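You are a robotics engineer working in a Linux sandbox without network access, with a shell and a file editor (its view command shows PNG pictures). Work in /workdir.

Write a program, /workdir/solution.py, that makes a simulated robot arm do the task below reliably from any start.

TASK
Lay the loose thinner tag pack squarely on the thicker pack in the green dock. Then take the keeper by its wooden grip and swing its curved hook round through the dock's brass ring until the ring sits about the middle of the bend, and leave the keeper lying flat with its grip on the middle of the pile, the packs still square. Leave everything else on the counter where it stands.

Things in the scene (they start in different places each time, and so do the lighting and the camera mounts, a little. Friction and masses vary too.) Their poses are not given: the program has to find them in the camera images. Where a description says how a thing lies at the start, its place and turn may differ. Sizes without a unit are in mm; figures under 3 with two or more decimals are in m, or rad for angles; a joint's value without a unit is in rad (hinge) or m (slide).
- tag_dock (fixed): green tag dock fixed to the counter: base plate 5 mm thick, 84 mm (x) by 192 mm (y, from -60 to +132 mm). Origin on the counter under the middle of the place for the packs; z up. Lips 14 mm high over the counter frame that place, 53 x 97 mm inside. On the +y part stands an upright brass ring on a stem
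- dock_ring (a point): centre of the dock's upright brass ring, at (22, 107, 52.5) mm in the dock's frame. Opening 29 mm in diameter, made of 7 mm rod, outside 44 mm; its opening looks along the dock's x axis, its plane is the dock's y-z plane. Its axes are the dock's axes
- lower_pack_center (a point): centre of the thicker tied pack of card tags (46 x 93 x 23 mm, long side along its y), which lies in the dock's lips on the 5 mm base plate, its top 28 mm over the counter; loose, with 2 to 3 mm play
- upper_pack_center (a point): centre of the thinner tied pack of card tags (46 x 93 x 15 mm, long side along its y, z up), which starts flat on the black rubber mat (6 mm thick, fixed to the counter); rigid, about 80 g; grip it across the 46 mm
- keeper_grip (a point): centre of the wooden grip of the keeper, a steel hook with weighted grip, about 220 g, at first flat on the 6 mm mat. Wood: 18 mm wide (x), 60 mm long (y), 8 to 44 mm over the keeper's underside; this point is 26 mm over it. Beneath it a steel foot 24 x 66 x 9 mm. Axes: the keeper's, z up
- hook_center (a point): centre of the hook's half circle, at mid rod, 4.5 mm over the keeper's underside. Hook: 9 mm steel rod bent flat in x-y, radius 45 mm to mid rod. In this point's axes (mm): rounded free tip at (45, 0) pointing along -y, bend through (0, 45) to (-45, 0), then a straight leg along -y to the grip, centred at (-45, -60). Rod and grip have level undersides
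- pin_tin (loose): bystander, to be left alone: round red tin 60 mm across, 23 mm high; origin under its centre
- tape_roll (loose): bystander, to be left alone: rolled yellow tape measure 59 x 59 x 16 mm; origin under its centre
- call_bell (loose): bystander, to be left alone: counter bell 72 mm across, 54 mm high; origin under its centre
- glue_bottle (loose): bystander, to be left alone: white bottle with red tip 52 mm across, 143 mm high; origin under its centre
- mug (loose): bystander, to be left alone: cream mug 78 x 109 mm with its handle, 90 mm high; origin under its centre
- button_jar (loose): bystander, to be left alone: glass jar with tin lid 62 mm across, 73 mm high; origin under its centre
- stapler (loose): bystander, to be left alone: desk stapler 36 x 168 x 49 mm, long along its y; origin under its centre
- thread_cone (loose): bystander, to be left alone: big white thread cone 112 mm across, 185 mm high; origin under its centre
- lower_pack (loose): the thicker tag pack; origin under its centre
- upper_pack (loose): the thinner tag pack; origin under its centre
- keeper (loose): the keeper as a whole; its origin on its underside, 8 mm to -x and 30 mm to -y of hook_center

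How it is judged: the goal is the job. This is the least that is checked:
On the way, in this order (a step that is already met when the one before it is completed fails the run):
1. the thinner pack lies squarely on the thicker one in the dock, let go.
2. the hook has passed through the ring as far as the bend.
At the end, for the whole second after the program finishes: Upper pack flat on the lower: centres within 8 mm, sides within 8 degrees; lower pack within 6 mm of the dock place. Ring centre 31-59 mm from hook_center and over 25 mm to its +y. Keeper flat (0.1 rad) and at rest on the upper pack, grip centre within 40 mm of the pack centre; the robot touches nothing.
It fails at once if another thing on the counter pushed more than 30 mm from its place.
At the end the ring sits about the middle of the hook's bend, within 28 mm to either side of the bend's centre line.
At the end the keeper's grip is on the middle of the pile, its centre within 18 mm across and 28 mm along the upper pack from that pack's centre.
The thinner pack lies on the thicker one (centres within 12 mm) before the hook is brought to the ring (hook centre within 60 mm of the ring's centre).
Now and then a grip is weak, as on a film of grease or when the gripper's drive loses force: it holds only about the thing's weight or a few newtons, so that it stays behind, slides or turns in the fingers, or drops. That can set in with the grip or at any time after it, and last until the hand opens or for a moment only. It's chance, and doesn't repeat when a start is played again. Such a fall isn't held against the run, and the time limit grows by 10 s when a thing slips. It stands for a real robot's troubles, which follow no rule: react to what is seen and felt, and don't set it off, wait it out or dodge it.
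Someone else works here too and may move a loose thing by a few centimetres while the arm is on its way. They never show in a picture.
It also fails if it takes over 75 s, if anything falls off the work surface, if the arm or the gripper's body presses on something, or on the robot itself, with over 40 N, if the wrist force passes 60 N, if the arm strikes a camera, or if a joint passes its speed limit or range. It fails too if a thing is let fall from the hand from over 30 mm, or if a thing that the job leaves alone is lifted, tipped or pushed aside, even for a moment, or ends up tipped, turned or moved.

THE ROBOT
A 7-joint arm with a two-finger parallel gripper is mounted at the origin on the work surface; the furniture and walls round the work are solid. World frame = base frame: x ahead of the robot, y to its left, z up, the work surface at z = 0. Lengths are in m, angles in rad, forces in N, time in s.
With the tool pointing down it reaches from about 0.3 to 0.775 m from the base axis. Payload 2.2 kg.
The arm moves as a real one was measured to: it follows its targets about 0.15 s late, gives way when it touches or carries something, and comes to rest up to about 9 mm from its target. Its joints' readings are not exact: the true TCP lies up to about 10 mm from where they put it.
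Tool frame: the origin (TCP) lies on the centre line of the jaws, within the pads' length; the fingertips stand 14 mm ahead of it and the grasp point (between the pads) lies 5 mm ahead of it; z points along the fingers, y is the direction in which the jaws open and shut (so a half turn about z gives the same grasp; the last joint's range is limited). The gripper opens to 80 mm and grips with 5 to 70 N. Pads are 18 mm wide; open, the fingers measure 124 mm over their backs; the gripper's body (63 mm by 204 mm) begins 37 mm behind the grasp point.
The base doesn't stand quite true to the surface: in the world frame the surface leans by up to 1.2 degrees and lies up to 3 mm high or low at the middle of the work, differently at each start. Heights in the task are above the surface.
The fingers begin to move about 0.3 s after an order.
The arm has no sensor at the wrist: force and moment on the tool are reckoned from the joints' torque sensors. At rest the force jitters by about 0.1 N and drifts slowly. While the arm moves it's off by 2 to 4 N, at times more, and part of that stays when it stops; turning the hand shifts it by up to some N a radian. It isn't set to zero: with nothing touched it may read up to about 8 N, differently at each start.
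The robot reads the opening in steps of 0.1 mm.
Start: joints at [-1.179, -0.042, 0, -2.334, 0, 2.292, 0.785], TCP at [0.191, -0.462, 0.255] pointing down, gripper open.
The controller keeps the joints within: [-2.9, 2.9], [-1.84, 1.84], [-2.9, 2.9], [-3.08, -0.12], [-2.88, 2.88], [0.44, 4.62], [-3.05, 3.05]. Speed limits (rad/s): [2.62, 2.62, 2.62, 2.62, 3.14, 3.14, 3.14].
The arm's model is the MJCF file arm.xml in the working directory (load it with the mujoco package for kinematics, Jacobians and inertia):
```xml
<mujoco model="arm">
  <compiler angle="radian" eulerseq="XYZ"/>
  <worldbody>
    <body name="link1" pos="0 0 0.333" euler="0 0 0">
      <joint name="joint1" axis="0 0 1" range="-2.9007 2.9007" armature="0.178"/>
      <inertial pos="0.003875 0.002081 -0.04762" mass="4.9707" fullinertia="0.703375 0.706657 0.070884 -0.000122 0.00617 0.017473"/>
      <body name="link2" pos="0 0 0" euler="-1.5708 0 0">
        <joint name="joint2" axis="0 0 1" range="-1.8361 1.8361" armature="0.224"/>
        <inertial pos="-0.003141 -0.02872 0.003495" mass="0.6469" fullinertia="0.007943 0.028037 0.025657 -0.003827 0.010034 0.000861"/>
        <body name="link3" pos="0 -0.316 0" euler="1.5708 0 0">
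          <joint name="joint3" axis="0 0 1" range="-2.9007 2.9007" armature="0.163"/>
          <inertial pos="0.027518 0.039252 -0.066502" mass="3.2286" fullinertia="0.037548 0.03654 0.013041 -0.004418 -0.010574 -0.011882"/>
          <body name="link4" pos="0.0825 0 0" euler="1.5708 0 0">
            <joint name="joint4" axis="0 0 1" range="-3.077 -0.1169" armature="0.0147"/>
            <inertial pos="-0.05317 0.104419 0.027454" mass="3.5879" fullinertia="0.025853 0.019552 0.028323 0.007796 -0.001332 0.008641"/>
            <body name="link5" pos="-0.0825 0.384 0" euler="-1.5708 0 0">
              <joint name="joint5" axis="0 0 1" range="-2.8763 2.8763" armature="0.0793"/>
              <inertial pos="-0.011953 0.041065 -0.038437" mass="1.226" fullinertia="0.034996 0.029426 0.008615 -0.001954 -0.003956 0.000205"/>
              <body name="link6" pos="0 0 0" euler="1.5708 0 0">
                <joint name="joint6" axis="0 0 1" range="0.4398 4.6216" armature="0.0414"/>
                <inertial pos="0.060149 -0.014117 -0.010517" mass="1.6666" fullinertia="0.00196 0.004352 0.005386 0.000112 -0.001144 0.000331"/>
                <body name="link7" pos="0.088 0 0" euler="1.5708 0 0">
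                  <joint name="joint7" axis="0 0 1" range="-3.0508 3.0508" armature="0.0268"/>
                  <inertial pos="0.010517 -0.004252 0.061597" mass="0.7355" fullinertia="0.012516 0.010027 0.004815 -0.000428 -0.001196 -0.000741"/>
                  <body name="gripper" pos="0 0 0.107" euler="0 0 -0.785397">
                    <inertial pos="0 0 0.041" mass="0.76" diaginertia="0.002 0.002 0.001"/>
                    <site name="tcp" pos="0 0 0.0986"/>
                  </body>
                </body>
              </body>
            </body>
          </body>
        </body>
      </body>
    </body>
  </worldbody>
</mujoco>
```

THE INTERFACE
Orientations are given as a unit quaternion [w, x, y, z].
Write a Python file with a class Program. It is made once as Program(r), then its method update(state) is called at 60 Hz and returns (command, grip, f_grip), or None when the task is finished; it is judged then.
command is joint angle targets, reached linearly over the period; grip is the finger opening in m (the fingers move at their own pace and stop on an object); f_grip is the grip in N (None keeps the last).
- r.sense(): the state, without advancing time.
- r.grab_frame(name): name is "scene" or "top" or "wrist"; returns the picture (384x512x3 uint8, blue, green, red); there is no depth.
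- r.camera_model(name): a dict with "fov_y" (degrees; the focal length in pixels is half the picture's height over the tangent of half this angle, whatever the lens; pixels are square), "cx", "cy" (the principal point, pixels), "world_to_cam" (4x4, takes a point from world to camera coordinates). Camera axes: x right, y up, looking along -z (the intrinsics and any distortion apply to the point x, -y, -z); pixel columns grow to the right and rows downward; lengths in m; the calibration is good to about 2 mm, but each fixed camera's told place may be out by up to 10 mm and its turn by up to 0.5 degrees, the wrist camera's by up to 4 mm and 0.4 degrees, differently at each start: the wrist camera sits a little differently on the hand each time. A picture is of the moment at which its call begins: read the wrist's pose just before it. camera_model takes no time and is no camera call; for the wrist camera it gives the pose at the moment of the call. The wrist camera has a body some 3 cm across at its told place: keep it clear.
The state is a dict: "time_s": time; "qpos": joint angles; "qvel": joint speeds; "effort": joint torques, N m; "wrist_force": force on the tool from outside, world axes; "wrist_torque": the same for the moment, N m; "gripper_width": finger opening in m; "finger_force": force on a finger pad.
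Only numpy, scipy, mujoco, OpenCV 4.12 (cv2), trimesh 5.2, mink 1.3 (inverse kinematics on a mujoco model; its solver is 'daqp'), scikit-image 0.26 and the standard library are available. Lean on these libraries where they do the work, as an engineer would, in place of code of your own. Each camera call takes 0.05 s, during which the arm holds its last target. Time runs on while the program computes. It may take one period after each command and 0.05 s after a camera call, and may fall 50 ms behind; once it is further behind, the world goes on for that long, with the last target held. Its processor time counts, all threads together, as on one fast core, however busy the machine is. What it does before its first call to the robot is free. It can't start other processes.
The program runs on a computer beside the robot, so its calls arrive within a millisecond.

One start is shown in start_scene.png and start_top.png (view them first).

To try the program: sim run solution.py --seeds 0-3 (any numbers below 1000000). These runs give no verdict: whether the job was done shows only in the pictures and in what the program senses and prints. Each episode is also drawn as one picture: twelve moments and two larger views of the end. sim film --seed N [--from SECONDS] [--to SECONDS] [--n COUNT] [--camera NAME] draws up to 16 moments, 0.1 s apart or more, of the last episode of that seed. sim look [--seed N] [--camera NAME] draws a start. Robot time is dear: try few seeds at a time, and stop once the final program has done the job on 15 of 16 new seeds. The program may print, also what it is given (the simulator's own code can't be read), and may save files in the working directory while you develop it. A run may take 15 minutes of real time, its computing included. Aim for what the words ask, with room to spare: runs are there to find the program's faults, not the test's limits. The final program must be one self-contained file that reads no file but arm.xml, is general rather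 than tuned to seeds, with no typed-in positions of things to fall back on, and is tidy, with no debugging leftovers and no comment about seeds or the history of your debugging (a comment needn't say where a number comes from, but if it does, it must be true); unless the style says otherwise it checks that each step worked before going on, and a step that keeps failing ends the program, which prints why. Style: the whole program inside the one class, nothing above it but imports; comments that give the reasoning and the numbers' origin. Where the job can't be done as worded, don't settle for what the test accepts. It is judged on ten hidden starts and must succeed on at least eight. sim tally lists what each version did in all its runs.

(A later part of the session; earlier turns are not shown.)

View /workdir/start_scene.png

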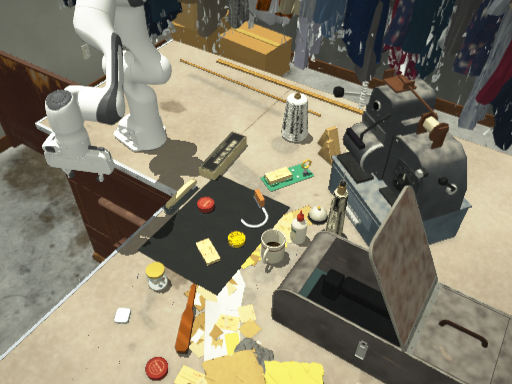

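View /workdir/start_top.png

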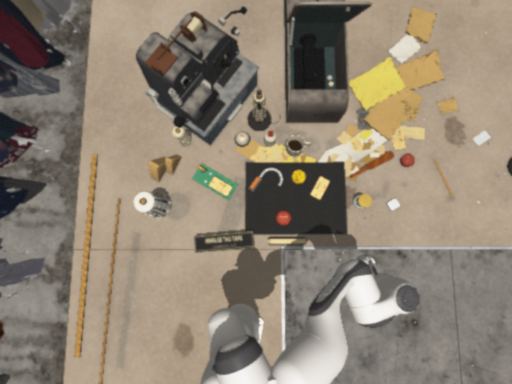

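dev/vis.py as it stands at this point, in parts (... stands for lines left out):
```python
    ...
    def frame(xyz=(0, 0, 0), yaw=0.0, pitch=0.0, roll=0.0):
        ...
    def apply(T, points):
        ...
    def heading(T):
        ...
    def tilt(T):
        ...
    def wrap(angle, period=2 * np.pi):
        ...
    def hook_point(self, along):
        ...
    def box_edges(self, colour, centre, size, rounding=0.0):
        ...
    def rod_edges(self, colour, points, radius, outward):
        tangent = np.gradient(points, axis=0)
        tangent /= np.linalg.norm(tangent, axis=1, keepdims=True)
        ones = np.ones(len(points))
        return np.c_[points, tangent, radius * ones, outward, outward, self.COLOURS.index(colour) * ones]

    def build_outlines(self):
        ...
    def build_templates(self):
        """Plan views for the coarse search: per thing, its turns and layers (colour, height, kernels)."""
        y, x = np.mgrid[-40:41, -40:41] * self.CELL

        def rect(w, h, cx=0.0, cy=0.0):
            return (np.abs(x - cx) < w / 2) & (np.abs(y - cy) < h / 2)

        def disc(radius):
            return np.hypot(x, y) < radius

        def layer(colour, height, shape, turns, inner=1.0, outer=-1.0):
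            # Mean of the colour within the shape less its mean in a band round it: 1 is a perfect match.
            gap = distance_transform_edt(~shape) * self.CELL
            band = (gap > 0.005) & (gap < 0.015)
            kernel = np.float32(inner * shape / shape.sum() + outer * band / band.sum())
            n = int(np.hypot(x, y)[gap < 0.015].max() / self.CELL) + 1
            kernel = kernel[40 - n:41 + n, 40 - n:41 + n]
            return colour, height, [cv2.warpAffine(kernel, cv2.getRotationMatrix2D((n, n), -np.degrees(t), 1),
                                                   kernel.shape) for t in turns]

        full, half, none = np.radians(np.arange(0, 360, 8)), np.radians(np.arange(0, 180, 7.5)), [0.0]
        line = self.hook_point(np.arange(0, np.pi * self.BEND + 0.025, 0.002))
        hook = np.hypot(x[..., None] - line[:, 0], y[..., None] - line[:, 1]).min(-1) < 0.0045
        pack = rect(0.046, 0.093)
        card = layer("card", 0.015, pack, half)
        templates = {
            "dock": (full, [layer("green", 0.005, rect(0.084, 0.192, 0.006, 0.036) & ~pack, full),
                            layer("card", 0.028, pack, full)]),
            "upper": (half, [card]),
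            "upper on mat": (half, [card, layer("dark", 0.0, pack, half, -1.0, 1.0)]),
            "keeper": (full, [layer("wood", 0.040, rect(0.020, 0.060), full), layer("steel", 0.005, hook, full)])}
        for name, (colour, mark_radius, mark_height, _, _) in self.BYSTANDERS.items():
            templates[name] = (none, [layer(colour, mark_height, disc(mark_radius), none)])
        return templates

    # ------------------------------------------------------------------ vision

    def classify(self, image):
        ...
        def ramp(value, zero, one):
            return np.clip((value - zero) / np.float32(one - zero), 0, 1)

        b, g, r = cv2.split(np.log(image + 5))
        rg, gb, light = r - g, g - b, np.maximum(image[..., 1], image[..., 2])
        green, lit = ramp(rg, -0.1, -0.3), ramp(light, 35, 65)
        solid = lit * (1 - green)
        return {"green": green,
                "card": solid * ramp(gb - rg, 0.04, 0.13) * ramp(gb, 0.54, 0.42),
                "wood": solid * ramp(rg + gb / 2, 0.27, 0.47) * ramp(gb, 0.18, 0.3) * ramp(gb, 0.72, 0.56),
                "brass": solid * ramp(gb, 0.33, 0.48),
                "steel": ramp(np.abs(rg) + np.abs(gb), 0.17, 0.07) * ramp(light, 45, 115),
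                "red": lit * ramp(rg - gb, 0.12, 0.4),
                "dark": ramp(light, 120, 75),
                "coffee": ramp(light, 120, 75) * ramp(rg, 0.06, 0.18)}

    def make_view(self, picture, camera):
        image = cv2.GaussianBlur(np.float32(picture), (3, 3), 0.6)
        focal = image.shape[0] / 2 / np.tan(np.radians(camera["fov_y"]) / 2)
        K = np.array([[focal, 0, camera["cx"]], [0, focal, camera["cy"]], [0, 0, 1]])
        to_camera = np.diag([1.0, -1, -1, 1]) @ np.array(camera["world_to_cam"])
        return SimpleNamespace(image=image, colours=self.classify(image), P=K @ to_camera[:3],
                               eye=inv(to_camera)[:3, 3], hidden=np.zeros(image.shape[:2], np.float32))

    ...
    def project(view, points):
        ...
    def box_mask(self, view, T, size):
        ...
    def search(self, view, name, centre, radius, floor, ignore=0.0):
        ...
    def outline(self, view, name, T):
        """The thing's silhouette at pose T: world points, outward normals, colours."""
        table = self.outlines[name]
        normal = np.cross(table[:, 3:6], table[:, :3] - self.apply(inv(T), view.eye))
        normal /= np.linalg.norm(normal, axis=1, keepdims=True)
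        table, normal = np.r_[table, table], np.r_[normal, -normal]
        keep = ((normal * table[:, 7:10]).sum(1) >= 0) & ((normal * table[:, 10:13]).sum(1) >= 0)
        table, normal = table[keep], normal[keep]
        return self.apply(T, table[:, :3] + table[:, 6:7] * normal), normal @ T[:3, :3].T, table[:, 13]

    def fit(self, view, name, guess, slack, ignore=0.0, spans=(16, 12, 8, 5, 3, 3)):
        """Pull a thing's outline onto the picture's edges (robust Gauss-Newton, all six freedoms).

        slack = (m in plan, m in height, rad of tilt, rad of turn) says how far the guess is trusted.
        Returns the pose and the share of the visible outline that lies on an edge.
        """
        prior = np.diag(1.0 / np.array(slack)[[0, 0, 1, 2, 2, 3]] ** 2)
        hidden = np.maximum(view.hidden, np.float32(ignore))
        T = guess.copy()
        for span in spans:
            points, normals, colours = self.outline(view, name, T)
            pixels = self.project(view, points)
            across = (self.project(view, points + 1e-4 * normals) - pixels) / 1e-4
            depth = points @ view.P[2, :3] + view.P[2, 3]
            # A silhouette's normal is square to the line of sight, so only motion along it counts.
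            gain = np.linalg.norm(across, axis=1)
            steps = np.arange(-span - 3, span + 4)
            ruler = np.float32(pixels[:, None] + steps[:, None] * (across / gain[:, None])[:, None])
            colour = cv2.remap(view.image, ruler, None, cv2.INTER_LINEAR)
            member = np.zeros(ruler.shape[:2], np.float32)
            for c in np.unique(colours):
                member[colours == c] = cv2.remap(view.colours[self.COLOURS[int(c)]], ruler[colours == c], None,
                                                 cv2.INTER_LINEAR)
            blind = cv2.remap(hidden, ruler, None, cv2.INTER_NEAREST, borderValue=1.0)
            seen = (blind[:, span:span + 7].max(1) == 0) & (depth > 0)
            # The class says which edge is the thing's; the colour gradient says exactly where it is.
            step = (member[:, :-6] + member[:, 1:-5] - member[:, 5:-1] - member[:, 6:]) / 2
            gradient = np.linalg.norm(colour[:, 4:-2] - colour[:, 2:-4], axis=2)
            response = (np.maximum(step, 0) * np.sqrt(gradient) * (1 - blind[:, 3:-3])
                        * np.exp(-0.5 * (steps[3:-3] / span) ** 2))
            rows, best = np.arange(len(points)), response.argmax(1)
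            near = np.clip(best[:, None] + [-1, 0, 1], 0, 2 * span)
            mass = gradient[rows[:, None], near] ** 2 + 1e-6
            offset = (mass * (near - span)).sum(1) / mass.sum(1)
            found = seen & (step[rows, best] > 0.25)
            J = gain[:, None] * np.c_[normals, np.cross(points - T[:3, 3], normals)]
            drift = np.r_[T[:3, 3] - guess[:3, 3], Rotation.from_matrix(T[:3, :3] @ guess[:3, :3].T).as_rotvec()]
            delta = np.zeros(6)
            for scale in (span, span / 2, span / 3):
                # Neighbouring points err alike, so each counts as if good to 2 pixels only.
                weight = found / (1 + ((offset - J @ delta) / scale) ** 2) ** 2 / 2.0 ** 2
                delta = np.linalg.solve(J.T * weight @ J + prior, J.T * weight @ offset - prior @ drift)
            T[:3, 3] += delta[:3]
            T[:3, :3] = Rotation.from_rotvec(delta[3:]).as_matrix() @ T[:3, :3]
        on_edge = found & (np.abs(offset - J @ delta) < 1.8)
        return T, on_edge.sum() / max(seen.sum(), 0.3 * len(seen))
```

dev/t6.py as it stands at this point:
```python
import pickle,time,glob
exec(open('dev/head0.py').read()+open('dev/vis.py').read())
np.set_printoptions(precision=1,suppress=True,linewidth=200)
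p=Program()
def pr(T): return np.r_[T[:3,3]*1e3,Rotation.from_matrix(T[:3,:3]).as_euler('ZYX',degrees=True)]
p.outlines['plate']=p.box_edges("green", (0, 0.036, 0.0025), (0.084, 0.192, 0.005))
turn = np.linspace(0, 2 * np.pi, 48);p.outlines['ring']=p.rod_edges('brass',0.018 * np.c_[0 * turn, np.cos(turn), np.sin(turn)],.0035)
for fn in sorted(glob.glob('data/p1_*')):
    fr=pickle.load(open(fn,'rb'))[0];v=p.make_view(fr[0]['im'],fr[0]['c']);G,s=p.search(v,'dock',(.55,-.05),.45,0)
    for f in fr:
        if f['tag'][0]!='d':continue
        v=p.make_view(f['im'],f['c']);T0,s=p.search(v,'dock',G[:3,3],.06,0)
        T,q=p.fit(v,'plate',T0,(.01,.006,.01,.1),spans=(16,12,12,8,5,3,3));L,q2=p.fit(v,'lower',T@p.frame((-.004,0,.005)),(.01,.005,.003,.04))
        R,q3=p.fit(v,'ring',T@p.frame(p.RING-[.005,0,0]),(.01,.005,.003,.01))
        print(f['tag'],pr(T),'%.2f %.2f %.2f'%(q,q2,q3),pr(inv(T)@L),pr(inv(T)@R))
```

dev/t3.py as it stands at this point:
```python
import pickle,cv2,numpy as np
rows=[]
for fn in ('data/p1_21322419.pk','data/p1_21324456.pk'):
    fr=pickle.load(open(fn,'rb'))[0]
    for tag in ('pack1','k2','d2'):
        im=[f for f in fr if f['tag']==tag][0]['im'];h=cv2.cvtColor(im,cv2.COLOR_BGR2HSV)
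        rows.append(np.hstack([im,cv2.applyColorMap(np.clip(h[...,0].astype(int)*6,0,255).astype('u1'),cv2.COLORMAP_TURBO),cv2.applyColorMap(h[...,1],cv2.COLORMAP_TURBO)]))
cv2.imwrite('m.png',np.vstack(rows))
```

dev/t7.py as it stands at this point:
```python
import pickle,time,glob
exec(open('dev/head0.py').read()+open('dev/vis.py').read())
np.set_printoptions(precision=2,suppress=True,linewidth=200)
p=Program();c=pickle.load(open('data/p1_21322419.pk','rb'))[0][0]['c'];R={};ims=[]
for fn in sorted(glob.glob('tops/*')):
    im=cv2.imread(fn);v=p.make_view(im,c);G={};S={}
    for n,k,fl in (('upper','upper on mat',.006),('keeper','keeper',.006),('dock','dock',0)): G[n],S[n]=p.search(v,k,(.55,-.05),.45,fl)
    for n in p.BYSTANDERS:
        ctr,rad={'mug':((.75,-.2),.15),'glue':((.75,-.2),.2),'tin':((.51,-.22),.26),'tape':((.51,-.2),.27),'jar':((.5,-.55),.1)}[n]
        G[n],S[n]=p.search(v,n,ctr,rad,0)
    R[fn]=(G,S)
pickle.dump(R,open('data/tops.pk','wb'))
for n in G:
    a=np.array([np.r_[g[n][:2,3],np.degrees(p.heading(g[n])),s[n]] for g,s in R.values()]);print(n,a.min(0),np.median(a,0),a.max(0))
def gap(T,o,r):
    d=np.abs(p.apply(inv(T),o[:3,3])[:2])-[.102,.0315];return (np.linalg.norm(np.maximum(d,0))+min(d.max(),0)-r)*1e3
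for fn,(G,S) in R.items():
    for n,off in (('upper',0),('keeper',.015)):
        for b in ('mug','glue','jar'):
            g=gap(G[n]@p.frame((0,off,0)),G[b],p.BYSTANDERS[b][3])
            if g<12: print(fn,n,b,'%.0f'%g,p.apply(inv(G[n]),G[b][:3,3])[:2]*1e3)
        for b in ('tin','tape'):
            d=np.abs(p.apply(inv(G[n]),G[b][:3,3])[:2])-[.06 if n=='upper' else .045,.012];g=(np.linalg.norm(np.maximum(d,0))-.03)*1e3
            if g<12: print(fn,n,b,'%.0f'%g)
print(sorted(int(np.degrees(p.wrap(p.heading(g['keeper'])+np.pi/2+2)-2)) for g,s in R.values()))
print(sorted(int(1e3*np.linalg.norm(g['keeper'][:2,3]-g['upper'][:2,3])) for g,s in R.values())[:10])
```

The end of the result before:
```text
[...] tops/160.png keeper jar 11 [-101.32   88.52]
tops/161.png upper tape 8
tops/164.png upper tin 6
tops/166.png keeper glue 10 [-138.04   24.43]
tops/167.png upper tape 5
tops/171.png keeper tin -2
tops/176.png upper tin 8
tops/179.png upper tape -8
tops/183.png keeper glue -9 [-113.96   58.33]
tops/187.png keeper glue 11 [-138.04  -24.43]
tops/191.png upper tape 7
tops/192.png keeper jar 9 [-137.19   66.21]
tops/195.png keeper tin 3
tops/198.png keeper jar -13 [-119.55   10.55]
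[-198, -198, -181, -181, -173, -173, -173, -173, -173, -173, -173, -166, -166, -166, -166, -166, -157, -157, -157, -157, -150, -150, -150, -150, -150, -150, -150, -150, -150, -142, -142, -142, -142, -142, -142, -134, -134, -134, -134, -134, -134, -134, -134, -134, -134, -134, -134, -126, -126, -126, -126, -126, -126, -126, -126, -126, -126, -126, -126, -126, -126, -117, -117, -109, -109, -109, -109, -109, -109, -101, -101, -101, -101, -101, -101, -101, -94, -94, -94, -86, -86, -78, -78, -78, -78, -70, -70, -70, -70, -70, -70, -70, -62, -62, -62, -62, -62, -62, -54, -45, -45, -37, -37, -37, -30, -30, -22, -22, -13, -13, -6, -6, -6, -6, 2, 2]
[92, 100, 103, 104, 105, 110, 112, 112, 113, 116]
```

```bash
cd /workdir; cat > dev/head.py <<'E'
from collections import deque
from itertools import product
from types import SimpleNamespace

import cv2
import mink
import mujoco
import numpy as np
from numpy.linalg import inv, norm
from scipy.ndimage import distance_transform_edt
from scipy.spatial.transform import Rotation


class Program:
    """Stacks the tag packs, then swings the keeper's hook through the dock's ring.

    The top camera only says roughly where things are. Every precise move rests on the wrist
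    camera: it measures the thing in the hand and its goal from nearly the same hand pose, so the
    errors of the camera's mount and of the joint readings cancel.

    Poses are 4x4 matrices. A thing's frame is on its underside (the keeper's under its grip), with
    the task's axes. The "hand" frame is the TCP's turned over: z up, x towards the wrist camera.
    The steps are generators that yield once per control period.
    """

    # Sizes from the task's description.
    PACKS = {"upper": (0.046, 0.093, 0.015), "lower": (0.046, 0.093, 0.023)}
    MAT, PLATE = 0.006, 0.005
    RING = np.array([0.022, 0.107, 0.0525])
    GRIP = np.array([0.0, 0.0, 0.026])
    HOOK_CENTRE = np.array([0.045, 0.060, 0.0045])
    BEND = 0.045
    SPEED_LIMITS = np.array([2.62] * 4 + [3.14] * 3)
    # Bystanders that can stand in the hand's way: the round mark they are found by (colour, radius
    # and height, judged from pictures), then their radius and height from the description.
    BYSTANDERS = {"mug": ("coffee", 0.027, 0.065, 0.039, 0.090), "glue": ("red", 0.010, 0.125, 0.026, 0.143),
                  "jar": ("brass", 0.029, 0.073, 0.031, 0.073), "tin": ("red", 0.030, 0.029, 0.030, 0.029),
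                  "tape": ("brass", 0.029, 0.022, 0.030, 0.022)}

    # The swing, in m along the rod from its tip: it starts with the tip clear of the ring and ends
    # at the middle of the bend. The hand stops to look at each of these.
    STOPS = (-0.022, 0.012, 0.042, np.pi / 2 * BEND)
    # The keeper's turn in the dock. Entering 10 degrees short of square costs under 1 mm of the
    # ring's 10 mm play and keeps the foot nearer the dock. The last turn lines up grip-to-bend
    # (45, 105) with pile-to-ring (22, 107), which leaves the grip 5 mm from the pile's centre.
    TURNS = (np.radians(80), np.arctan2(107, 22) - np.arctan2(105, 45))

    LOOK_HEIGHT = 0.16    # TCP height for looking and empty travel: the fingertips clear the bottle
    HOVER = 0.05          # the last look before a grasp is taken this far above it
    GRIP_FORCE = 60.0     # both things are rigid, and the keeper's weight hangs off centre
    DT = 1 / 60
    CELL = 0.004          # grid of the coarse search, about one pixel of the top camera
    COLOURS = ("green", "card", "wood", "brass", "steel")
    TURN_OVER = np.diag([1.0, -1, -1, 1])

    class Trouble(Exception):
        """A step went wrong in a way that another try may mend."""

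    class GiveUp(Exception):
        """The job cannot be done safely."""

    def __init__(self, r):
        self.r = r
        self.model = mujoco.MjModel.from_xml_path("arm.xml")
        self.solver, self.sensed = mink.Configuration(self.model), mink.Configuration(self.model)
        self.reach = mink.FrameTask("tcp", "site", position_cost=1.0, orientation_cost=1.0)
        self.elbow = mink.PostureTask(self.model, cost=np.array([0, 0, 0.05, 0, 0, 0, 0]) + 1e-4)
        self.limits = [mink.ConfigurationLimit(self.model, min_distance_from_limits=0.06)]
        self.outlines, self.templates = self.build_outlines(), self.build_templates()

        self.pose = {}              # latest world pose of each thing
        self.lost = set()           # things that may lie anyhow, after a drop
        self.load = None            # what the hand holds: name, pose in the hand, width
        self.jaw_offset = 0.0       # where the camera sees the jaws' middle, along the hand's y
        self.stacked = False
        self.opening = 0.07
        self.trim, self.trimming = np.zeros(7), True
        self.unrest = 0.0
        self.steps = self.job()

    def update(self, state):
        self.state = state
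        try:
            next(self.steps)
        except StopIteration:
            return None
        except self.GiveUp as reason:
            self.say(f"giving up: {reason}")
            return None
        self.update_trim()
        return self.q + self.trim, self.opening, self.GRIP_FORCE

    def say(self, text):
        print(f"{self.state['time_s']:5.1f} s  {text}")

    # ------------------------------------------------------------------ the job

    def job(self):
        self.q, self.target = np.array(self.state["qpos"]), self.coordinates(self.hand())
        self.recent = deque([self.q] * 10, maxlen=10)
        self.force = np.array(self.state["wrist_force"])
        self.survey()
        for _ in range(7):
            try:
                if "lower" not in self.pose:
                    yield from self.measure_dock()
                if self.stacked and "keeper" in self.lost and self.on_dock("keeper"):
                    yield from self.inspect_pile(0.006)
                if not self.stacked:
                    if self.on_dock("keeper"):
                        yield from self.clear_keeper_away()
                    yield from self.stack()
                yield from self.hook_in()
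                self.say("done")
                return
            except self.Trouble as trouble:
                self.say(f"trouble: {trouble}")
                yield from self.recover()
        raise self.GiveUp("too many steps went wrong")

    def survey(self):
        """Rough places of everything, from the top camera while the arm is still out of its view."""
        self.top = self.snap("top")
        ahead = (0.55, 0.0)   # the middle of the arm's reach; the search covers all of it in front
        for name, template, floor in (("dock", "dock", 0.0), ("upper", "upper on mat", self.MAT),
                                      ("keeper", "keeper", self.MAT)):
            self.pose[name], match = self.search(self.top, template, ahead, 0.45, floor)
            if match < 0.3:
                raise self.GiveUp(f"the top camera does not show the {name}")
        among = (self.pose["upper"][:2, 3] + self.pose["keeper"][:2, 3]) / 2
        found = {name: self.search(self.top, name, among, 0.5, 0.0) for name in self.BYSTANDERS}
        self.bystanders = {name: T[:2, 3] for name, (T, match) in found.items() if match > 0.25}

    def measure_dock(self):
        rough = self.pose["dock"]
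        yield from self.travel(self.upright(rough @ self.frame(yaw=np.pi / 2), self.LOOK_HEIGHT))
        view = yield from self.look()
        start, _ = self.search(view, "dock", rough[:3, 3], 0.06, 0.0)
        dock, quality = self.fit(view, "dock", start, (0.01, 0.01, 0.015, 0.1))
        lower, pack_quality = self.fit(view, "lower", dock @ self.frame((0, 0, self.PLATE)),
                                       (0.003, 0.001, 0.003, 0.04), spans=(6, 4, 3))
        if min(quality, pack_quality) < 0.5:
            raise self.Trouble("the wrist camera does not show the dock with its pack")
        # The dock is fixed, so the cameras' disagreement about it is the top camera's error.
        rough, _ = self.fit(self.top, "dock", rough, (0.005, 0.0005, 0.001, 0.1), spans=(2, 2))
        self.top_error = (dock - rough)[:2, 3]
        for place in [*self.bystanders.values(), self.pose["upper"][:2, 3], self.pose["keeper"][:2, 3]]:
            place += self.top_error
        self.pose.update(dock=dock, lower=lower)

    def stack(self):
        yield from self.find("upper")
        yield from self.pick("upper")
        # Of the pack's two ways round, take the one with the hand as it was when it measured the dock.
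        goal = self.pose["lower"] @ self.frame((0, 0, self.PACKS["lower"][2]))
        if np.cos(self.heading(self.hand_for(goal)) - self.heading(self.pose["dock"]) - np.pi / 2) < 0:
            goal = goal @ self.frame(yaw=np.pi)
        yield from self.carry(goal)
        self.check_load((yield from self.look()), 0.4)
        yield from self.put_down(goal)
        yield from self.inspect_pile(0.004)
        if not self.stacked:
            raise self.Trouble("the packs are not square")

    def inspect_pile(self, tolerance):
        # With the camera over the pile, the upper pack's top hides the lower one and is the outline.
        yield from self.travel(self.upright(self.pose["dock"] @ self.frame((-0.017, -0.05, 0), np.pi / 2), 0.14))
        self.judge_pile((yield from self.look()), tolerance)

    def judge_pile(self, view, tolerance):
        self.refresh_dock(view)
        upper = self.locate(view, "upper")
        if upper is None:
            self.stacked = False
            return
        offset = inv(self.pose["lower"]) @ upper
        apart, turn = norm(offset[:2, 3]), abs(self.wrap(self.heading(offset), np.pi))
        # The test allows 8 mm and 8 degrees; degrees are held to the same share as millimetres.
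        self.stacked = apart < tolerance and turn < np.radians(1000 * tolerance) and self.tilt(offset) < 0.08
        self.say(f"packs {1000 * apart:.1f} mm and {np.degrees(turn):.1f} deg apart")

    def hook_in(self):
        yield from self.find("keeper")
        if self.plan_grasp("keeper", self.pose["keeper"]).gap < 0.006 and not self.on_dock("keeper"):
            self.say("no room for the hand beside the keeper: moving it by the grip's ends first")
            yield from self.pick("keeper", endwise=True)
            yield from self.set_aside()
            yield from self.find("keeper")
        yield from self.pick("keeper")
        along = self.threaded()
        if along is None:
            along = self.STOPS[0]
            yield from self.carry(self.swing_pose(along))
            view = yield from self.look()
            self.check_load(view, 0.1)
            self.refresh_dock(view)
            yield from self.move(self.hand_for(self.swing_pose(along)), speed=0.1, guard=10)
        for stop in [s for s in self.STOPS[1:-1] if s > along + 0.008] + [self.STOPS[-1]]:
            yield from self.swing(along, stop)
            along = stop
        view = yield from self.look()
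        self.check_load(view, 0.4)
        self.refresh_dock(view)
        # Straight down from the swing onto the pile.
        yield from self.put_down(self.swing_pose(along, sum(size[2] for size in self.PACKS.values()) + self.PLATE))
        yield from self.inspect_result()

    def swing_pose(self, along, height=0.0495):
        """The keeper's pose with the rod's point `along` in the ring.

        The usual height puts the rod 1.5 mm over the ring's centre and the foot 6.5 mm over the pile.
        """
        T = self.frame(yaw=np.interp(along, (0.0, self.STOPS[-1]), self.TURNS))
        T[:3, 3] = *(self.RING - self.apply(T, self.hook_point(along)))[:2], height
        return self.pose["dock"] @ T

    def swing(self, start, end):
        view = yield from self.look()
        self.check_load(view, 0.4 if start > 0 else 0.1)
        self.refresh_dock(view)
        if start > 0.005 and self.threaded() is None:
            raise self.Trouble("the hook is not in the ring")
        yield from self.move(self.hand_for(self.swing_pose(start)), speed=0.05, guard=12)
        if start <= 0:
            yield from self.settle(0.0015)
        path = [self.hand_for(self.swing_pose(along)) for along in np.linspace(start, end, 12)[1:]]
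        yield from self.move(*path, speed=0.06, spin=0.6, guard=12)

    def threaded(self):
        """How far along the rod the ring sits, or None if the rod is not through it."""
        along = np.arange(-0.02, 0.16, 0.001)
        rod = self.apply(inv(self.pose["dock"]) @ self.pose["keeper"], self.hook_point(along))
        gap = norm(rod - self.RING, axis=1)
        # A rod inside the ring is at most 10 mm from its centre, one outside at least 26 mm.
        return along[gap.argmin()] if gap.min() < 0.017 and along[gap.argmin()] > -0.003 else None

    def inspect_result(self):
        yield from self.travel(self.upright(self.pose["dock"] @ self.frame((0, -0.02, 0), np.pi / 2), 0.17))
        view = yield from self.look()
        self.judge_pile(view, 0.0065)
        keeper = self.locate(view, "keeper")
        if keeper is None:
            raise self.Trouble("the keeper is not to be seen on the pile")
        if not self.stacked:
            raise self.Trouble("the pile was pushed out of square")
        ring = self.apply(inv(keeper) @ self.pose["dock"], self.RING) - self.HOOK_CENTRE
        grip = self.apply(inv(self.pose["upper"]) @ keeper, self.GRIP)
        lean = self.tilt(inv(self.pose["dock"]) @ keeper)
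        self.say(f"ring at {np.round(1000 * ring, 1)} mm from the hook's centre, grip at "
                 f"{np.round(1000 * grip[:2], 1)} mm on the pile, keeper leans {lean:.3f} rad")
        # About two thirds of what the task allows.
        if self.threaded() is None or abs(ring[0]) > 0.018 or np.any(np.abs(grip[:2]) > (0.012, 0.018)) or lean > 0.07:
            raise self.Trouble("the keeper does not lie as it should")

    def on_dock(self, name):
        place = self.apply(inv(self.pose["dock"]), self.pose[name][:3, 3])
        return abs(place[0]) < 0.1 and -0.08 < place[1] < 0.15

    def clear_keeper_away(self):
        yield from self.find("keeper")
        yield from self.pick("keeper")
        yield from self.set_aside()

    def recover(self):
        """Get back to an empty, open hand above everything."""
        for _ in range(3):
            try:
                if self.load:
                    yield from self.set_aside()
                self.opening = max(self.opening, min(self.state["gripper_width"] + 0.02, 0.08))
                yield from self.wait(0.5)
                yield from self.rise(self.LOOK_HEIGHT, guard=30)
                return
            except self.Trouble as trouble:
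                self.say(f"trouble while recovering: {trouble}")
        raise self.GiveUp("the hand cannot be freed")

    # ------------------------------------------------------------------ handling

    def find(self, name):
        """Bring the wrist camera over a thing and measure its pose."""
        for attempt in range(3):
            T = self.pose[name]
            if name in self.lost:
                # The hand keeps its turn and stands back, to have the place in the picture's middle.
                hand = self.upright(self.hand(), 0.2 + 0.08 * attempt)
                hand[:2, 3] = T[:2, 3] - (0.02 - 0.02 * attempt) * hand[:2, 0]
            else:
                hand = self.upright(self.plan_grasp(name, T).hand, self.LOOK_HEIGHT)
            yield from self.travel(hand)
            view = yield from self.look()
            if self.locate(view, name, 0.08 + 0.06 * (attempt + (name in self.lost))) is not None:
                for other in {"tin", "tape"} & set(self.bystanders):
                    seen, match = self.search(view, other, self.bystanders[other], 0.05, self.pose["dock"][2, 3])
                    if match > 0.75:
                        self.bystanders[other] = seen[:2, 3]
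                return
            self.lost.add(name)
        raise self.GiveUp(f"the {name} is nowhere to be seen")

    def pick(self, name, endwise=False):
        # Someone may move the thing meanwhile, so go on only once two looks agree.
        for _ in range(4):
            before = self.pose[name]
            grasp = self.plan_grasp(name, before, endwise)
            if grasp.gap < -0.006:
                raise self.GiveUp(f"there is no room for the hand at the {name}")
            self.opening = grasp.opening
            hover = grasp.hand @ self.frame((0, 0, self.HOVER))
            if abs(self.coordinates(hover)[3] - self.target[3]) > 0.35 or norm((hover - self.hand())[:2, 3]) > 0.03:
                yield from self.travel(self.upright(hover, max(self.LOOK_HEIGHT, hover[2, 3])))
            yield from self.move(hover, speed=0.2, guard=15)
            now = self.locate((yield from self.look()), name)
            if now is None:
                raise self.Trouble(f"the {name} is no longer under the hand")
            if norm((now - before)[:3, 3]) < 0.008 and abs(self.wrap(self.heading(now) - self.heading(before))) < 0.08:
                break
        else:
            raise self.Trouble(f"the {name} does not keep still")
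        hand = now @ inv(before) @ grasp.hand
        yield from self.move(hand @ self.frame((0, 0, 0.03)), speed=0.1, guard=10)
        yield from self.settle(0.002)
        try:
            yield from self.move(hand, speed=0.06, guard=8)
            yield from self.settle(0.0015, guard=8)
        except self.Trouble:
            # Fingertips that meet the surface a little early are deep enough; others stand on something.
            if norm((self.hand() - hand)[:3, 3]) > 0.006:
                raise
        seen = self.locate((yield from self.look()), name, 0.0)
        if seen is None or norm((seen - now)[:3, 3]) > 0.008:
            raise self.Trouble(f"the {name} is not between the fingers")

        self.opening, self.trimming = 0.0, False
        for tick in range(90):
            yield
            if tick > 24 and self.state["finger_force"] > 0.7 * self.GRIP_FORCE:
                break
        yield from self.wait(0.1)
        self.trimming = True
        width = self.state["gripper_width"]
        if abs(width - grasp.width) > 0.004 or self.state["finger_force"] < 0.5 * self.GRIP_FORCE:
            self.opening = grasp.opening
            raise self.Trouble(f"bad grip on the {name}: {1000 * width:.1f} mm, {self.state['finger_force']:.0f} N")
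        self.load = SimpleNamespace(name=name, held=inv(self.hand()) @ seen, width=width, opening=grasp.opening)
        self.load.held[1, 3] -= self.apply(self.load.held, grasp.point)[1] - self.jaw_offset
        self.load.gripped = self.load.held
        self.lost.discard(name)
        # A short lift shows whether the grip holds while a fall is still harmless.
        in_ring = name == "keeper" and self.threaded() is not None
        yield from self.rise(self.target[2] + (0.004 if in_ring else 0.02), speed=0.08)
        self.check_load((yield from self.look()), 0.4 if in_ring else 0.1)
        self.jaw_offset = np.clip(self.apply(self.load.held, grasp.point)[1], -0.005, 0.005)

    def check_load(self, view, allowed_turn):
        """Measure the held thing's pose in the hand anew; too much slip calls for a fresh grip."""
        load, hand = self.load, self.hand()
        ignore = self.lower_mask(view) if load.name == "upper" else 0.0
        best, quality = self.fit(view, load.name, hand @ load.held, (0.004, 0.002, 0.02, 0.03), ignore, (10, 6, 4, 3))
        if quality < 0.75:
            # Between flat pads a thing can only slide down and turn about the jaws' axis.
            for pitch, sag in product(np.radians([0, 6, 12, 20, 28, 36, 45, -8, -18]), (0.0, 0.008)):
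                slip = self.frame((0, 0, -0.005 - sag), pitch=pitch) @ self.frame((0, 0, 0.005))
                T, q = self.fit(view, load.name, hand @ slip @ load.gripped, (0.005, 0.005, 0.08, 0.03), ignore)
                if q > quality + 0.05:
                    best, quality = T, q
        if quality < 0.4:
            raise self.Trouble(f"the {load.name} is not seen in the hand")
        load.held, self.pose[load.name] = inv(hand) @ best, best
        slip = load.held @ inv(load.gripped)
        if self.tilt(slip) > allowed_turn or norm(slip[:3, 3]) > 0.008:
            raise self.Trouble(f"the {load.name} slid {1000 * norm(slip[:3, 3]):.0f} mm "
                               f"and turned {np.degrees(self.tilt(slip)):.0f} deg in the fingers")

    def hand_for(self, thing_pose):
        return thing_pose @ inv(self.load.held)

    def carry(self, goal):
        """Bring the load over its goal, as low as is safe: the lower, the gentler a fall."""
        hand = self.hand_for(goal)
        ends = np.array([self.target, self.coordinates(hand)])
        points = np.r_[self.hand_points(self.load.width), self.apply(self.load.held, self.body_points(self.load.name))]
        obstacles = self.obstacles(self.load.name, self.pose["dock"][2, 3])
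        # 70 mm clears the bell and the stapler, which are not looked for; the keeper gets 25 mm more,
        # since its hook droops if the grip weakens.
        lowest = (0.095 if self.load.name == "keeper" else 0.07) - self.load.held[2, 3] + self.pose["dock"][2, 3]
        for height in lowest + np.arange(0, 0.12, 0.015):
            ends[:, 2] = height
            swept = np.vstack([self.apply(self.frame(c[:3], *c[3:]), points) for c in np.linspace(*ends, 24)])
            if self.clearances(swept, obstacles).min() > 0.02:
                break
        yield from self.rise(height)
        hand[2, 3] = height
        yield from self.move(hand, speed=0.35, spin=2.2)

    def put_down(self, goal):
        """Lower the load until it is felt to rest at `goal`, then let go."""
        hand = self.hand_for(goal)
        yield from self.move(self.raised(hand, 0.006), speed=0.1, guard=12)
        yield from self.settle(0.001)
        self.trimming, before = False, self.force[2]
        for depth in np.arange(0.006, -0.012, -0.018 * self.DT):
            self.target[2] = hand[2, 3] + depth
            self.q = self.solve(self.target)
            yield
            if self.force[2] - before > 4.0:
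                break
        else:
            self.trimming = True
            raise self.Trouble(f"nothing is felt under the {self.load.name}")
        self.pose[self.load.name] = self.hand() @ self.load.held
        self.opening, self.load = self.load.opening, None
        yield from self.wait(0.6)
        self.trimming = True
        yield from self.rise(self.target[2] + 0.04, speed=0.12)

    def set_aside(self):
        """Lay the load on a free place on the mat, first swinging the hook out of the ring if it is in."""
        name = self.load.name
        self.pose[name] = self.hand() @ self.load.held
        along = self.threaded() if name == "keeper" else None
        if along is not None:
            path = [self.hand_for(self.swing_pose(a)) for a in np.linspace(along, self.STOPS[0], 24)]
            yield from self.move(*path, speed=0.07, spin=0.7, guard=25)
        goal = self.free_place(name)
        if norm((goal - self.pose[name])[:2, 3]) > 0.015 or abs(self.wrap(
                self.heading(goal) - self.heading(self.pose[name]))) > 0.1:
            yield from self.carry(goal)
        yield from self.put_down(goal)

    # ------------------------------------------------------------------ room for the hand

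    def hand_points(self, opening):
        """Points on the undersides of the fingers, the body and the camera, in the hand's frame."""
        # From the description: fingers 22 mm thick at most (their tips look thinner), body 63 x 204 mm.
        side = opening / 2
        fingers = [(x, s * y, z) for x in (-0.01, 0.01) for s in (-1, 1)
                   for y, z in ((side, -0.014), (side + 0.014, -0.014), (side + 0.022, 0.005))]
        body = product(np.linspace(-0.0315, 0.0315, 4), np.linspace(-0.102, 0.102, 11), (0.032, 0.07))
        camera = product((0.055, 0.075, 0.095), (-0.037, -0.017, 0.003), (0.06,))
        return np.array([*fingers, *body, *camera])

    def body_points(self, name):
        """Points round a loose thing's underside, in its own frame."""
        if name == "upper":
            return np.array(list(product((-0.023, 0, 0.023), np.linspace(-0.0465, 0.0465, 5), (0.0,))))
        foot = list(product((-0.012, 0.012), (-0.033, 0, 0.033), (0.0,)))
        return np.r_[foot, self.hook_point(np.linspace(0, 0.16, 12)) - (0, 0, 0.0045)]

    def obstacles(self, but, floor):
        """All that the hand and its load must avoid, as upright cylinders: x, y, radius, top, certainty."""
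        rows = [(*place, self.BYSTANDERS[name][3], floor + self.BYSTANDERS[name][4], 1.0)
                for name, place in self.bystanders.items()]
        if "mug" in self.bystanders:   # its handle may point anywhere within 70 mm
            rows.append((*self.bystanders["mug"], 0.07, floor + 0.08, 0.2))
        tops = [("dock", self.RING + (0, y, 0.022), 0.009) for y in (-0.014, 0, 0.014)]
        tops += [("dock", (0, y, 0.028), 0.026) for y in (-0.025, 0, 0.025)]
        tops += [("upper", (0, y, 0.015), 0.026) for y in (-0.025, 0, 0.025)]
        tops += [("keeper", (0, y, 0.044), 0.012) for y in (-0.021, 0, 0.021)]
        tops += [("keeper", point + (0, 0, 0.0045), 0.007) for point in self.hook_point(np.linspace(0, 0.16, 12))]
        for name, point, radius in tops:
            if name != but:
                x, y, z = self.apply(self.pose[name], point)
                rows.append((x, y, radius, z, 0.5))
        return np.array(rows)

    @staticmethod
    def clearances(points, obstacles):
        beside = norm(points[:, None, :2] - obstacles[:, :2], axis=2) - obstacles[:, 2]
        return np.maximum(beside, points[:, None, 2] - obstacles[:, 3]).min(0)

    def plan_grasp(self, name, T, endwise=False):
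        """The grasp nearest the ideal one that leaves the hand room; `gap` is its room to the bystanders."""
        quarter = np.pi / 2
        if name == "upper":
            # Fingertips 4.5 mm over the underside; off centre or leaning only for want of room.
            width, height, ideal = 0.046, 0.0135, 0.0
            options = product(np.arange(-3, 4) * 0.009, (quarter, -quarter), (0.0, -0.35), (0.068, 0.058))
        elif endwise:
            width, height, ideal = 0.060, 0.027, 0.0
            options = product((0.0,), (0.0, np.pi), (0.0,), (0.08,))
        else:
            # Camera over the hook, and the pads near the hook's end of the wood, towards the centre of mass.
            width, height, ideal = 0.018, 0.025, 0.016
            options = product(ideal - np.arange(5) * 0.008, (quarter,), (0.0,), (0.044, 0.034))
        obstacles = self.obstacles(name, min(T[2, 3] - self.MAT, self.pose["dock"][2, 3] + 0.01))
        grasps = []
        for along, yaw, lean, opening in options:
            point = np.array([0.0, along, height - 0.008 * lean])
            hand = T @ self.frame(point, yaw, lean) @ self.frame((0, -self.jaw_offset, 0.005))
            gaps = self.clearances(self.apply(hand, self.hand_points(opening)), obstacles)
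            crowding = (obstacles[:, 4] * np.maximum(0.016 - gaps, 0) / 0.005) ** 2
            yaw = self.coordinates(hand)[3]
            turning = abs(yaw - self.target[3]) + abs(yaw - self.heading(self.pose["dock"]) - quarter)
            cost = crowding.sum() + abs(along - ideal) / 0.02 + 4 * abs(lean) - 50 * opening + 0.15 * turning
            grasps.append(SimpleNamespace(hand=hand, point=point, opening=opening, width=width, cost=cost,
                                          gap=gaps[obstacles[:, 4] == 1].min(initial=1.0)))
        return min(grasps, key=lambda grasp: grasp.cost)

    def free_place(self, name):
        """The nearest pose on the mat that is clear of everything, with room to grip the thing again."""
        mat = cv2.morphologyEx(np.uint8(self.top.colours["dark"] > 0.5), cv2.MORPH_OPEN, np.ones((5, 5)))
        # The mat is the dark patch that the things started on; its hull fills in what lies on it.
        patches, _ = cv2.findContours(mat, cv2.RETR_EXTERNAL, cv2.CHAIN_APPROX_SIMPLE)
        hull = max(map(cv2.convexHull, patches), key=lambda h: cv2.pointPolygonTest(h, self.mat_pixel, True))
        now, body = self.pose[name], self.body_points(name)
        floor = self.mat_height - self.MAT
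        obstacles = self.obstacles(name, floor)
        hand = self.apply(inv(self.load.held), self.hand_points(self.load.opening))
        steps = np.arange(-20, 21) * 0.02
        moves = sorted(product(steps, steps, np.arange(-4, 5) * 0.4), key=lambda m: np.hypot(*m[:2]) + 0.06 * abs(m[2]))
        for dx, dy, turn in moves:
            c, s = np.cos(self.heading(now) + turn), np.sin(self.heading(now) + turn)
            T = np.array([[c, -s, 0, now[0, 3] + dx], [s, c, 0, now[1, 3] + dy], [0, 0, 1, self.mat_height], [0, 0, 0, 1]])
            footprint = self.apply(T, body)
            pixels = self.project(self.top, footprint - (*self.top_error, 0))
            if (all(cv2.pointPolygonTest(hull, pixel, False) > 0 for pixel in pixels)
                    and self.clearances(footprint, obstacles).min() > 0.015
                    and self.clearances(self.apply(T, hand), obstacles).min() > 0.005
                    and self.plan_grasp(name, T).gap > 0.014):
                return T
        raise self.GiveUp(f"there is no free place for the {name}")

    # ------------------------------------------------------------------ motion

    def hand(self):
        self.sensed.update(np.array(self.state["qpos"]))
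        return self.sensed.get_transform_frame_to_world("tcp", "site").as_matrix() @ self.TURN_OVER

    def upright(self, T, height):
        return self.frame((*T[:2, 3], height), self.heading(T))

    def raised(self, T, lift):
        return self.frame((0, 0, lift)) @ T

    @staticmethod
    def last_joint(c):
        """The last joint's angle at hand coordinates c, with the elbow upright (from the arm's model)."""
        return np.pi / 4 + np.arctan2(c[1], c[0]) - c[3]

    def coordinates(self, T, near=None):
        """A hand pose as x, y, z, yaw, pitch, roll; the yaw is unwound to suit the last joint's range."""
        c = np.r_[T[:3, 3], Rotation.from_matrix(T[:3, :3]).as_euler("ZYX")]
        if near is None:
            near = self.target[3] if self.target is not None else c[3]
            c[3] = near + self.wrap(c[3] - near)
            if abs(self.last_joint(c)) > np.radians(188):
                c[3] += 2 * np.pi * np.sign(self.last_joint(c))
        else:
            c[3] = near + self.wrap(c[3] - near)
        return c

    def solve(self, c):
        # Swinging the elbow (joint 3) turns the wrist by about as much, which closes the gap
        # in the last joint's range.
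        last = self.last_joint(c)
        posture = self.solver.q.copy()
        posture[2] = -np.sign(last) * max(abs(last) - np.radians(158), 0.0)
        self.elbow.set_target(posture)
        self.reach.set_target(mink.SE3.from_matrix(self.frame(c[:3], *c[3:]) @ self.TURN_OVER))
        for _ in range(2):
            step = mink.solve_ik(self.solver, [self.reach, self.elbow], 1.0, "daqp", 1e-5, limits=self.limits)
            self.solver.integrate_inplace(step, 1.0)
        return self.solver.q.copy()

    def update_trim(self):
        """Integrate away the joints' resting error, against the target of 0.15 s ago."""
        self.recent.append(self.q)
        self.force += 0.3 * (self.state["wrist_force"] - self.force)
        # While the arm moves fast, and just after, its error is inertia's and must not be learnt.
        self.unrest = max(0.9 * self.unrest, np.abs(self.state["qvel"][:6]).max())
        if self.trimming and self.unrest < 0.3:
            error = np.clip(self.recent[0] - self.state["qpos"], -0.02, 0.02)
            self.trim = np.clip(self.trim + 0.07 * error * (np.abs(self.state["qvel"]) < 0.3), -0.04, 0.04)

    def watch(self, calm, guard):
        """Raise on a lost load, or on a force `guard` N away from `calm`, after stopping the arm."""
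        if self.load and self.state["gripper_width"] < self.load.width - 0.004:
            name = self.load.name
            self.pose[name] = self.hand() @ self.load.held
            self.lost.add(name)
            self.opening, self.load = self.load.opening, None
            reason = f"the {name} slipped out of the fingers"
        elif norm(self.force - calm) > guard:
            reason = f"the hand met {norm(self.force - calm):.0f} N"
        else:
            return
        # The target runs ahead of the arm; bring it back to where the arm is, within the speed limits.
        goal, self.target = np.array(self.state["qpos"]), self.coordinates(self.hand(), self.target[3])
        while np.abs(goal - self.q).max() > 1e-9:
            self.q = self.q + np.clip(goal - self.q, -1.5 * self.DT, 1.5 * self.DT)
            yield
        self.solver.update(self.q)
        raise self.Trouble(reason)

    def move(self, *hands, speed=0.5, spin=2.4, guard=25):
        """Go straight through the given hand poses with one smooth start and stop."""
        corners = [self.target]
        for T in hands:
            corners.append(self.coordinates(T, corners[-1][3] if len(hands) > 1 else None))
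        path = [self.target]
        for a, b in zip(corners, corners[1:]):
            path += list(np.linspace(a, b, 2 + int(max(norm((b - a)[:3]) / 0.012, norm((b - a)[3:]) / 0.08)))[1:])
        path = np.array(path)
        self.solver.update(self.q)
        joints = np.array([self.q] + [self.solve(c) for c in path[1:]])
        reached = self.solver.get_transform_frame_to_world("tcp", "site").translation()
        if norm(reached - path[-1, :3]) > 0.003:
            self.solver.update(self.q)
            raise self.Trouble("the place is out of reach")
        length, turn = (norm(np.diff(part, axis=0), axis=1) for part in (path[:, :3], path[:, 3:]))
        rates = (np.abs(np.diff(joints, axis=0)) / (0.78 * self.SPEED_LIMITS)).max(1)
        clock = np.r_[0, np.cumsum(np.max([length / speed, turn / spin, rates], axis=0) + 1e-9)]
        # A half cosine peaks at pi/2 of its mean speed; the root keeps it under 1.6 m/s^2 and 8 rad/s^2.
        duration = max(np.pi / 2 * clock[-1], np.pi * np.sqrt(max(length.sum() / 3.2, turn.sum() / 16)))
        ticks, calm = int(duration / self.DT) + 1, self.force.copy()
        for tick in range(1, ticks + 1):
            at = clock[-1] * (1 - np.cos(np.pi * tick / ticks)) / 2
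            self.q, self.target = (np.array([np.interp(at, clock, column) for column in rows.T])
                                   for rows in (joints, path))
            yield
            yield from self.watch(calm, guard)

    def rise(self, height, speed=0.25, guard=20):
        if height > self.target[2] + 0.001:
            yield from self.move(self.frame((*self.target[:2], height), *self.target[3:]), speed=speed, guard=guard)

    def travel(self, hand):
        yield from self.rise(min(hand[2, 3], self.LOOK_HEIGHT))
        yield from self.move(hand)

    def wait(self, seconds):
        for _ in range(int(seconds / self.DT)):
            yield

    def settle(self, tolerance, guard=20):
        """Wait, a second at most, until the hand is still and within `tolerance` of its target."""
        calm = self.force.copy()
        for _ in range(60):
            error = norm(self.hand()[:3, 3] - self.target[:3])
            if error < tolerance and np.abs(self.state["qvel"]).max() < 0.06:
                return
            yield
            yield from self.watch(calm, guard)

    # ------------------------------------------------------------------ looking

    def look(self):
        """A wrist picture from rest, with the hand's own parts marked as hidden."""
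        yield from self.settle(0.02)
        self.state = self.r.sense()
        view, hand = self.snap("wrist"), self.hand()
        # The boxes are 4 mm oversize, the most that the camera's place may be out by.
        for side in (-1, 1):
            finger = self.frame((0, side * (self.state["gripper_width"] / 2 + 0.012), -0.018))
            view.hidden += self.box_mask(view, hand @ finger, (0.028, 0.032, 0.05))
        view.hidden += self.box_mask(view, hand @ self.frame((0, 0, 0.032)), (0.071, 0.2, 0.01))
        view.hidden = np.minimum(view.hidden, 1)
        return view

    def snap(self, name):
        camera = self.r.camera_model(name)
        return self.make_view(self.r.grab_frame(name), camera)

    def lower_mask(self, view):
        """Where the lower pack shows: card on card has no edge, and its edges are not the upper pack's."""
        return cv2.dilate(self.box_mask(view, self.pose["lower"], self.PACKS["lower"]), np.ones((5, 5)))

    def refresh_dock(self, view):
        """Measure the dock anew, since the camera's error turns with the hand; what is on it goes along."""
        old = self.pose["dock"]
        new, quality = self.fit(view, "dock", old, (0.005, 0.002, 0.006, 0.01), spans=(16, 12, 8, 5, 3))
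        if quality < 0.35:
            raise self.Trouble("the dock is not seen where it was")
        self.pose["dock"] = new
        for name in ("lower", "upper") if self.stacked else ("lower",):
            self.pose[name] = new @ inv(old) @ self.pose[name]

    def locate(self, view, name, radius=0.07):
        """Measure a loose thing within `radius` of where it was last; None if it is not seen there."""
        last, counter = self.pose[name], self.pose["dock"][2, 3]
        ignore = self.lower_mask(view) if name == "upper" else 0.0
        fits = []
        if name not in self.lost or radius == 0:
            fits.append(self.fit(view, name, last, (0.008, 0.005, 0.015, 0.1), ignore))
        if radius > 0 and not (fits and fits[0][1] > 0.85):
            # It may lie on the counter, on the mat or on the pile, or lean between them.
            for floor in counter + np.array([0.003, 0.028, 0.043]):
                start, _ = self.search(view, name, last[:3, 3], radius, floor, ignore)
                fits.append(self.fit(view, name, start, (0.01, 0.008, 0.015, 0.1), ignore))
                if fits[-1][1] > 0.85:
                    break
                for pitch, roll in (0, 0), (0.3, 0), (-0.3, 0), (0, 0.3), (0, -0.3):
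                    T, quality = self.fit(view, name, start @ self.frame(pitch=pitch, roll=roll),
                                          (0.02, 0.02, 0.25, 0.2), ignore, (24, 20, 16, 12, 8, 5, 3, 3))
                    fits.append((T, quality - 0.08))   # more freedom always fits a little better
        T, quality = max(fits, key=lambda fit: fit[1])
        if quality < 0.5 or self.tilt(T) > 0.8:
            return None
        if name == "upper" and T[:2, 0] @ last[:2, 0] < 0:
            T = T @ self.frame(yaw=np.pi)
        if self.mat_height is None:
            self.mat_height = T[2, 3]
        self.pose[name] = T
        return T

E
python - <<'E'
s=open('dev/head.py').read()
s=s.replace("        self.stacked = False\n        self.opening = 0.07\n","        self.stacked = False\n        self.mat_height = None      # as measured under the first thing seen on it\n        self.target = None          # the hand's commanded coordinates\n        self.opening = 0.07\n")
s=s.replace("        found = {name: self.search(self.top","        self.mat_pixel = self.project(self.top, np.array([[*among, self.MAT]]))[0]\n        found = {name: self.search(self.top")
open('dev/head.py','w').write(s)
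s=open('dev/vis.py').read()
s=s.replace('np.linalg.norm','norm').replace("(blind[:, span:span + 7].max(1) == 0)","(blind[:, span + 3] == 0)").replace('np.diag([1.0, -1, -1, 1]) @','self.TURN_OVER @')
s=s.replace('''            templates[name] = (none, [layer(colour, mark_height, disc(mark_radius), none)])
''','''            templates[name] = (none, [layer(colour, mark_height, disc(mark_radius), none)])
        # The jar's lid looks like the tape, but the tape lies on the black mat.
        templates["tape"][1].append(layer("dark", 0.0, disc(0.03), none, 0.0, 1.0))
        templates["jar"][1].append(layer("light", 0.0, disc(0.05), none, 0.0, 1.0))
''').replace('''                "dark": ramp(light, 120, 75),
''','''                "dark": ramp(light, 120, 75),
                "light": ramp(light, 75, 120),
''')
open('dev/vis.py','w').write(s)
E
cat dev/head.py dev/vis.py > solution.py
cat > dev/t8.py <<'E'
import pickle,glob,sys,time;sys.path.insert(0,'.')
from solution import *
c=pickle.load(open('data/p1_21322419.pk','rb'))[0][0]['c'];R=pickle.load(open('data/tops.pk','rb'))
class Rb:
    def camera_model(s,n):return c
    def grab_frame(s,n):return s.im
r=Rb();p=Program(r)
for fn,(G,S) in R.items():
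    r.im=cv2.imread(fn);t=time.time();p.survey();t=time.time()-t
    for n in p.BYSTANDERS:
        if n not in p.bystanders or norm(p.bystanders[n]-G[n][:2,3])>.012: print(fn,n,p.bystanders.get(n),G[n][:2,3],S[n])
    for n in p.pose:
        if norm(p.pose[n][:2,3]-G[n][:2,3])>.012: print(fn,n,p.pose[n][:2,3],G[n][:2,3],S[n])
print(t)
E
python dev/t8.py
```

```text
tops/100.png glue [ 0.432 -0.1  ] [ 0.722 -0.108] 0.47451922
tops/101.png tin [ 0.614 -0.694] [ 0.37  -0.164] 0.8291018
tops/106.png jar [ 0.724 -0.514] [ 0.464 -0.494] 0.7717975
tops/106.png tin [ 0.616 -0.698] [ 0.366 -0.16 ] 0.7991968
tops/109.png tin [ 0.61  -0.726] [ 0.498 -0.152] 0.787495
tops/116.png glue [ 0.606 -0.642] [ 0.702 -0.152] 0.45459083
tops/12.png tin [ 0.622 -0.704] [ 0.394 -0.204] 0.82962835
tops/120.png tin [ 0.654 -0.692] [ 0.482 -0.048] 0.8262978
tops/122.png glue [ 0.426 -0.132] [ 0.718 -0.124] 0.47887287
tops/124.png tin [ 0.63  -0.736] [ 0.362 -0.184] 0.83584267
tops/126.png tin [ 0.66 -0.7 ] [ 0.41  -0.132] 0.84862316
tops/129.png tin [ 0.612 -0.712] [ 0.358 -0.192] 0.8132414
tops/130.png tin [ 0.672 -0.686] [ 0.478 -0.268] 0.8347808
tops/132.png tin [ 0.632 -0.696] [ 0.386 -0.152] 0.8262898
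tops/139.png tin [ 0.604 -0.724] [ 0.374 -0.216] 0.85246515
tops/141.png tin [ 0.616 -0.692] [ 0.366 -0.176] 0.81444204
tops/145.png tin [ 0.642 -0.698] [ 0.422 -0.18 ] 0.8446049
tops/146.png glue [ 0.624 -0.644] [ 0.702 -0.152] 0.46269968
tops/147.png tin [ 0.64  -0.688] [ 0.386 -0.212] 0.82186687
tops/151.png glue [ 0.426 -0.262] [ 0.762 -0.168] 0.4250089
tops/154.png tin [ 0.622 -0.704] [ 0.442 -0.08 ] 0.8362508
tops/156.png tin [ 0.628 -0.712] [ 0.506 -0.116] 0.8461375
tops/166.png tin [ 0.64  -0.702] [ 0.394 -0.164] 0.77779984
tops/168.png tin [ 0.628 -0.714] [ 0.406 -0.192] 0.76048374
tops/170.png tin [ 0.646 -0.714] [ 0.386 -0.184] 0.7804699
tops/179.png tin [ 0.668 -0.694] [ 0.418 -0.156] 0.82991576
tops/192.png tin [ 0.64  -0.734] [ 0.37  -0.208] 0.79300225
tops/195.png tin [ 0.656 -0.702] [ 0.406 -0.124] 0.8038236
0.9689056873321533
```

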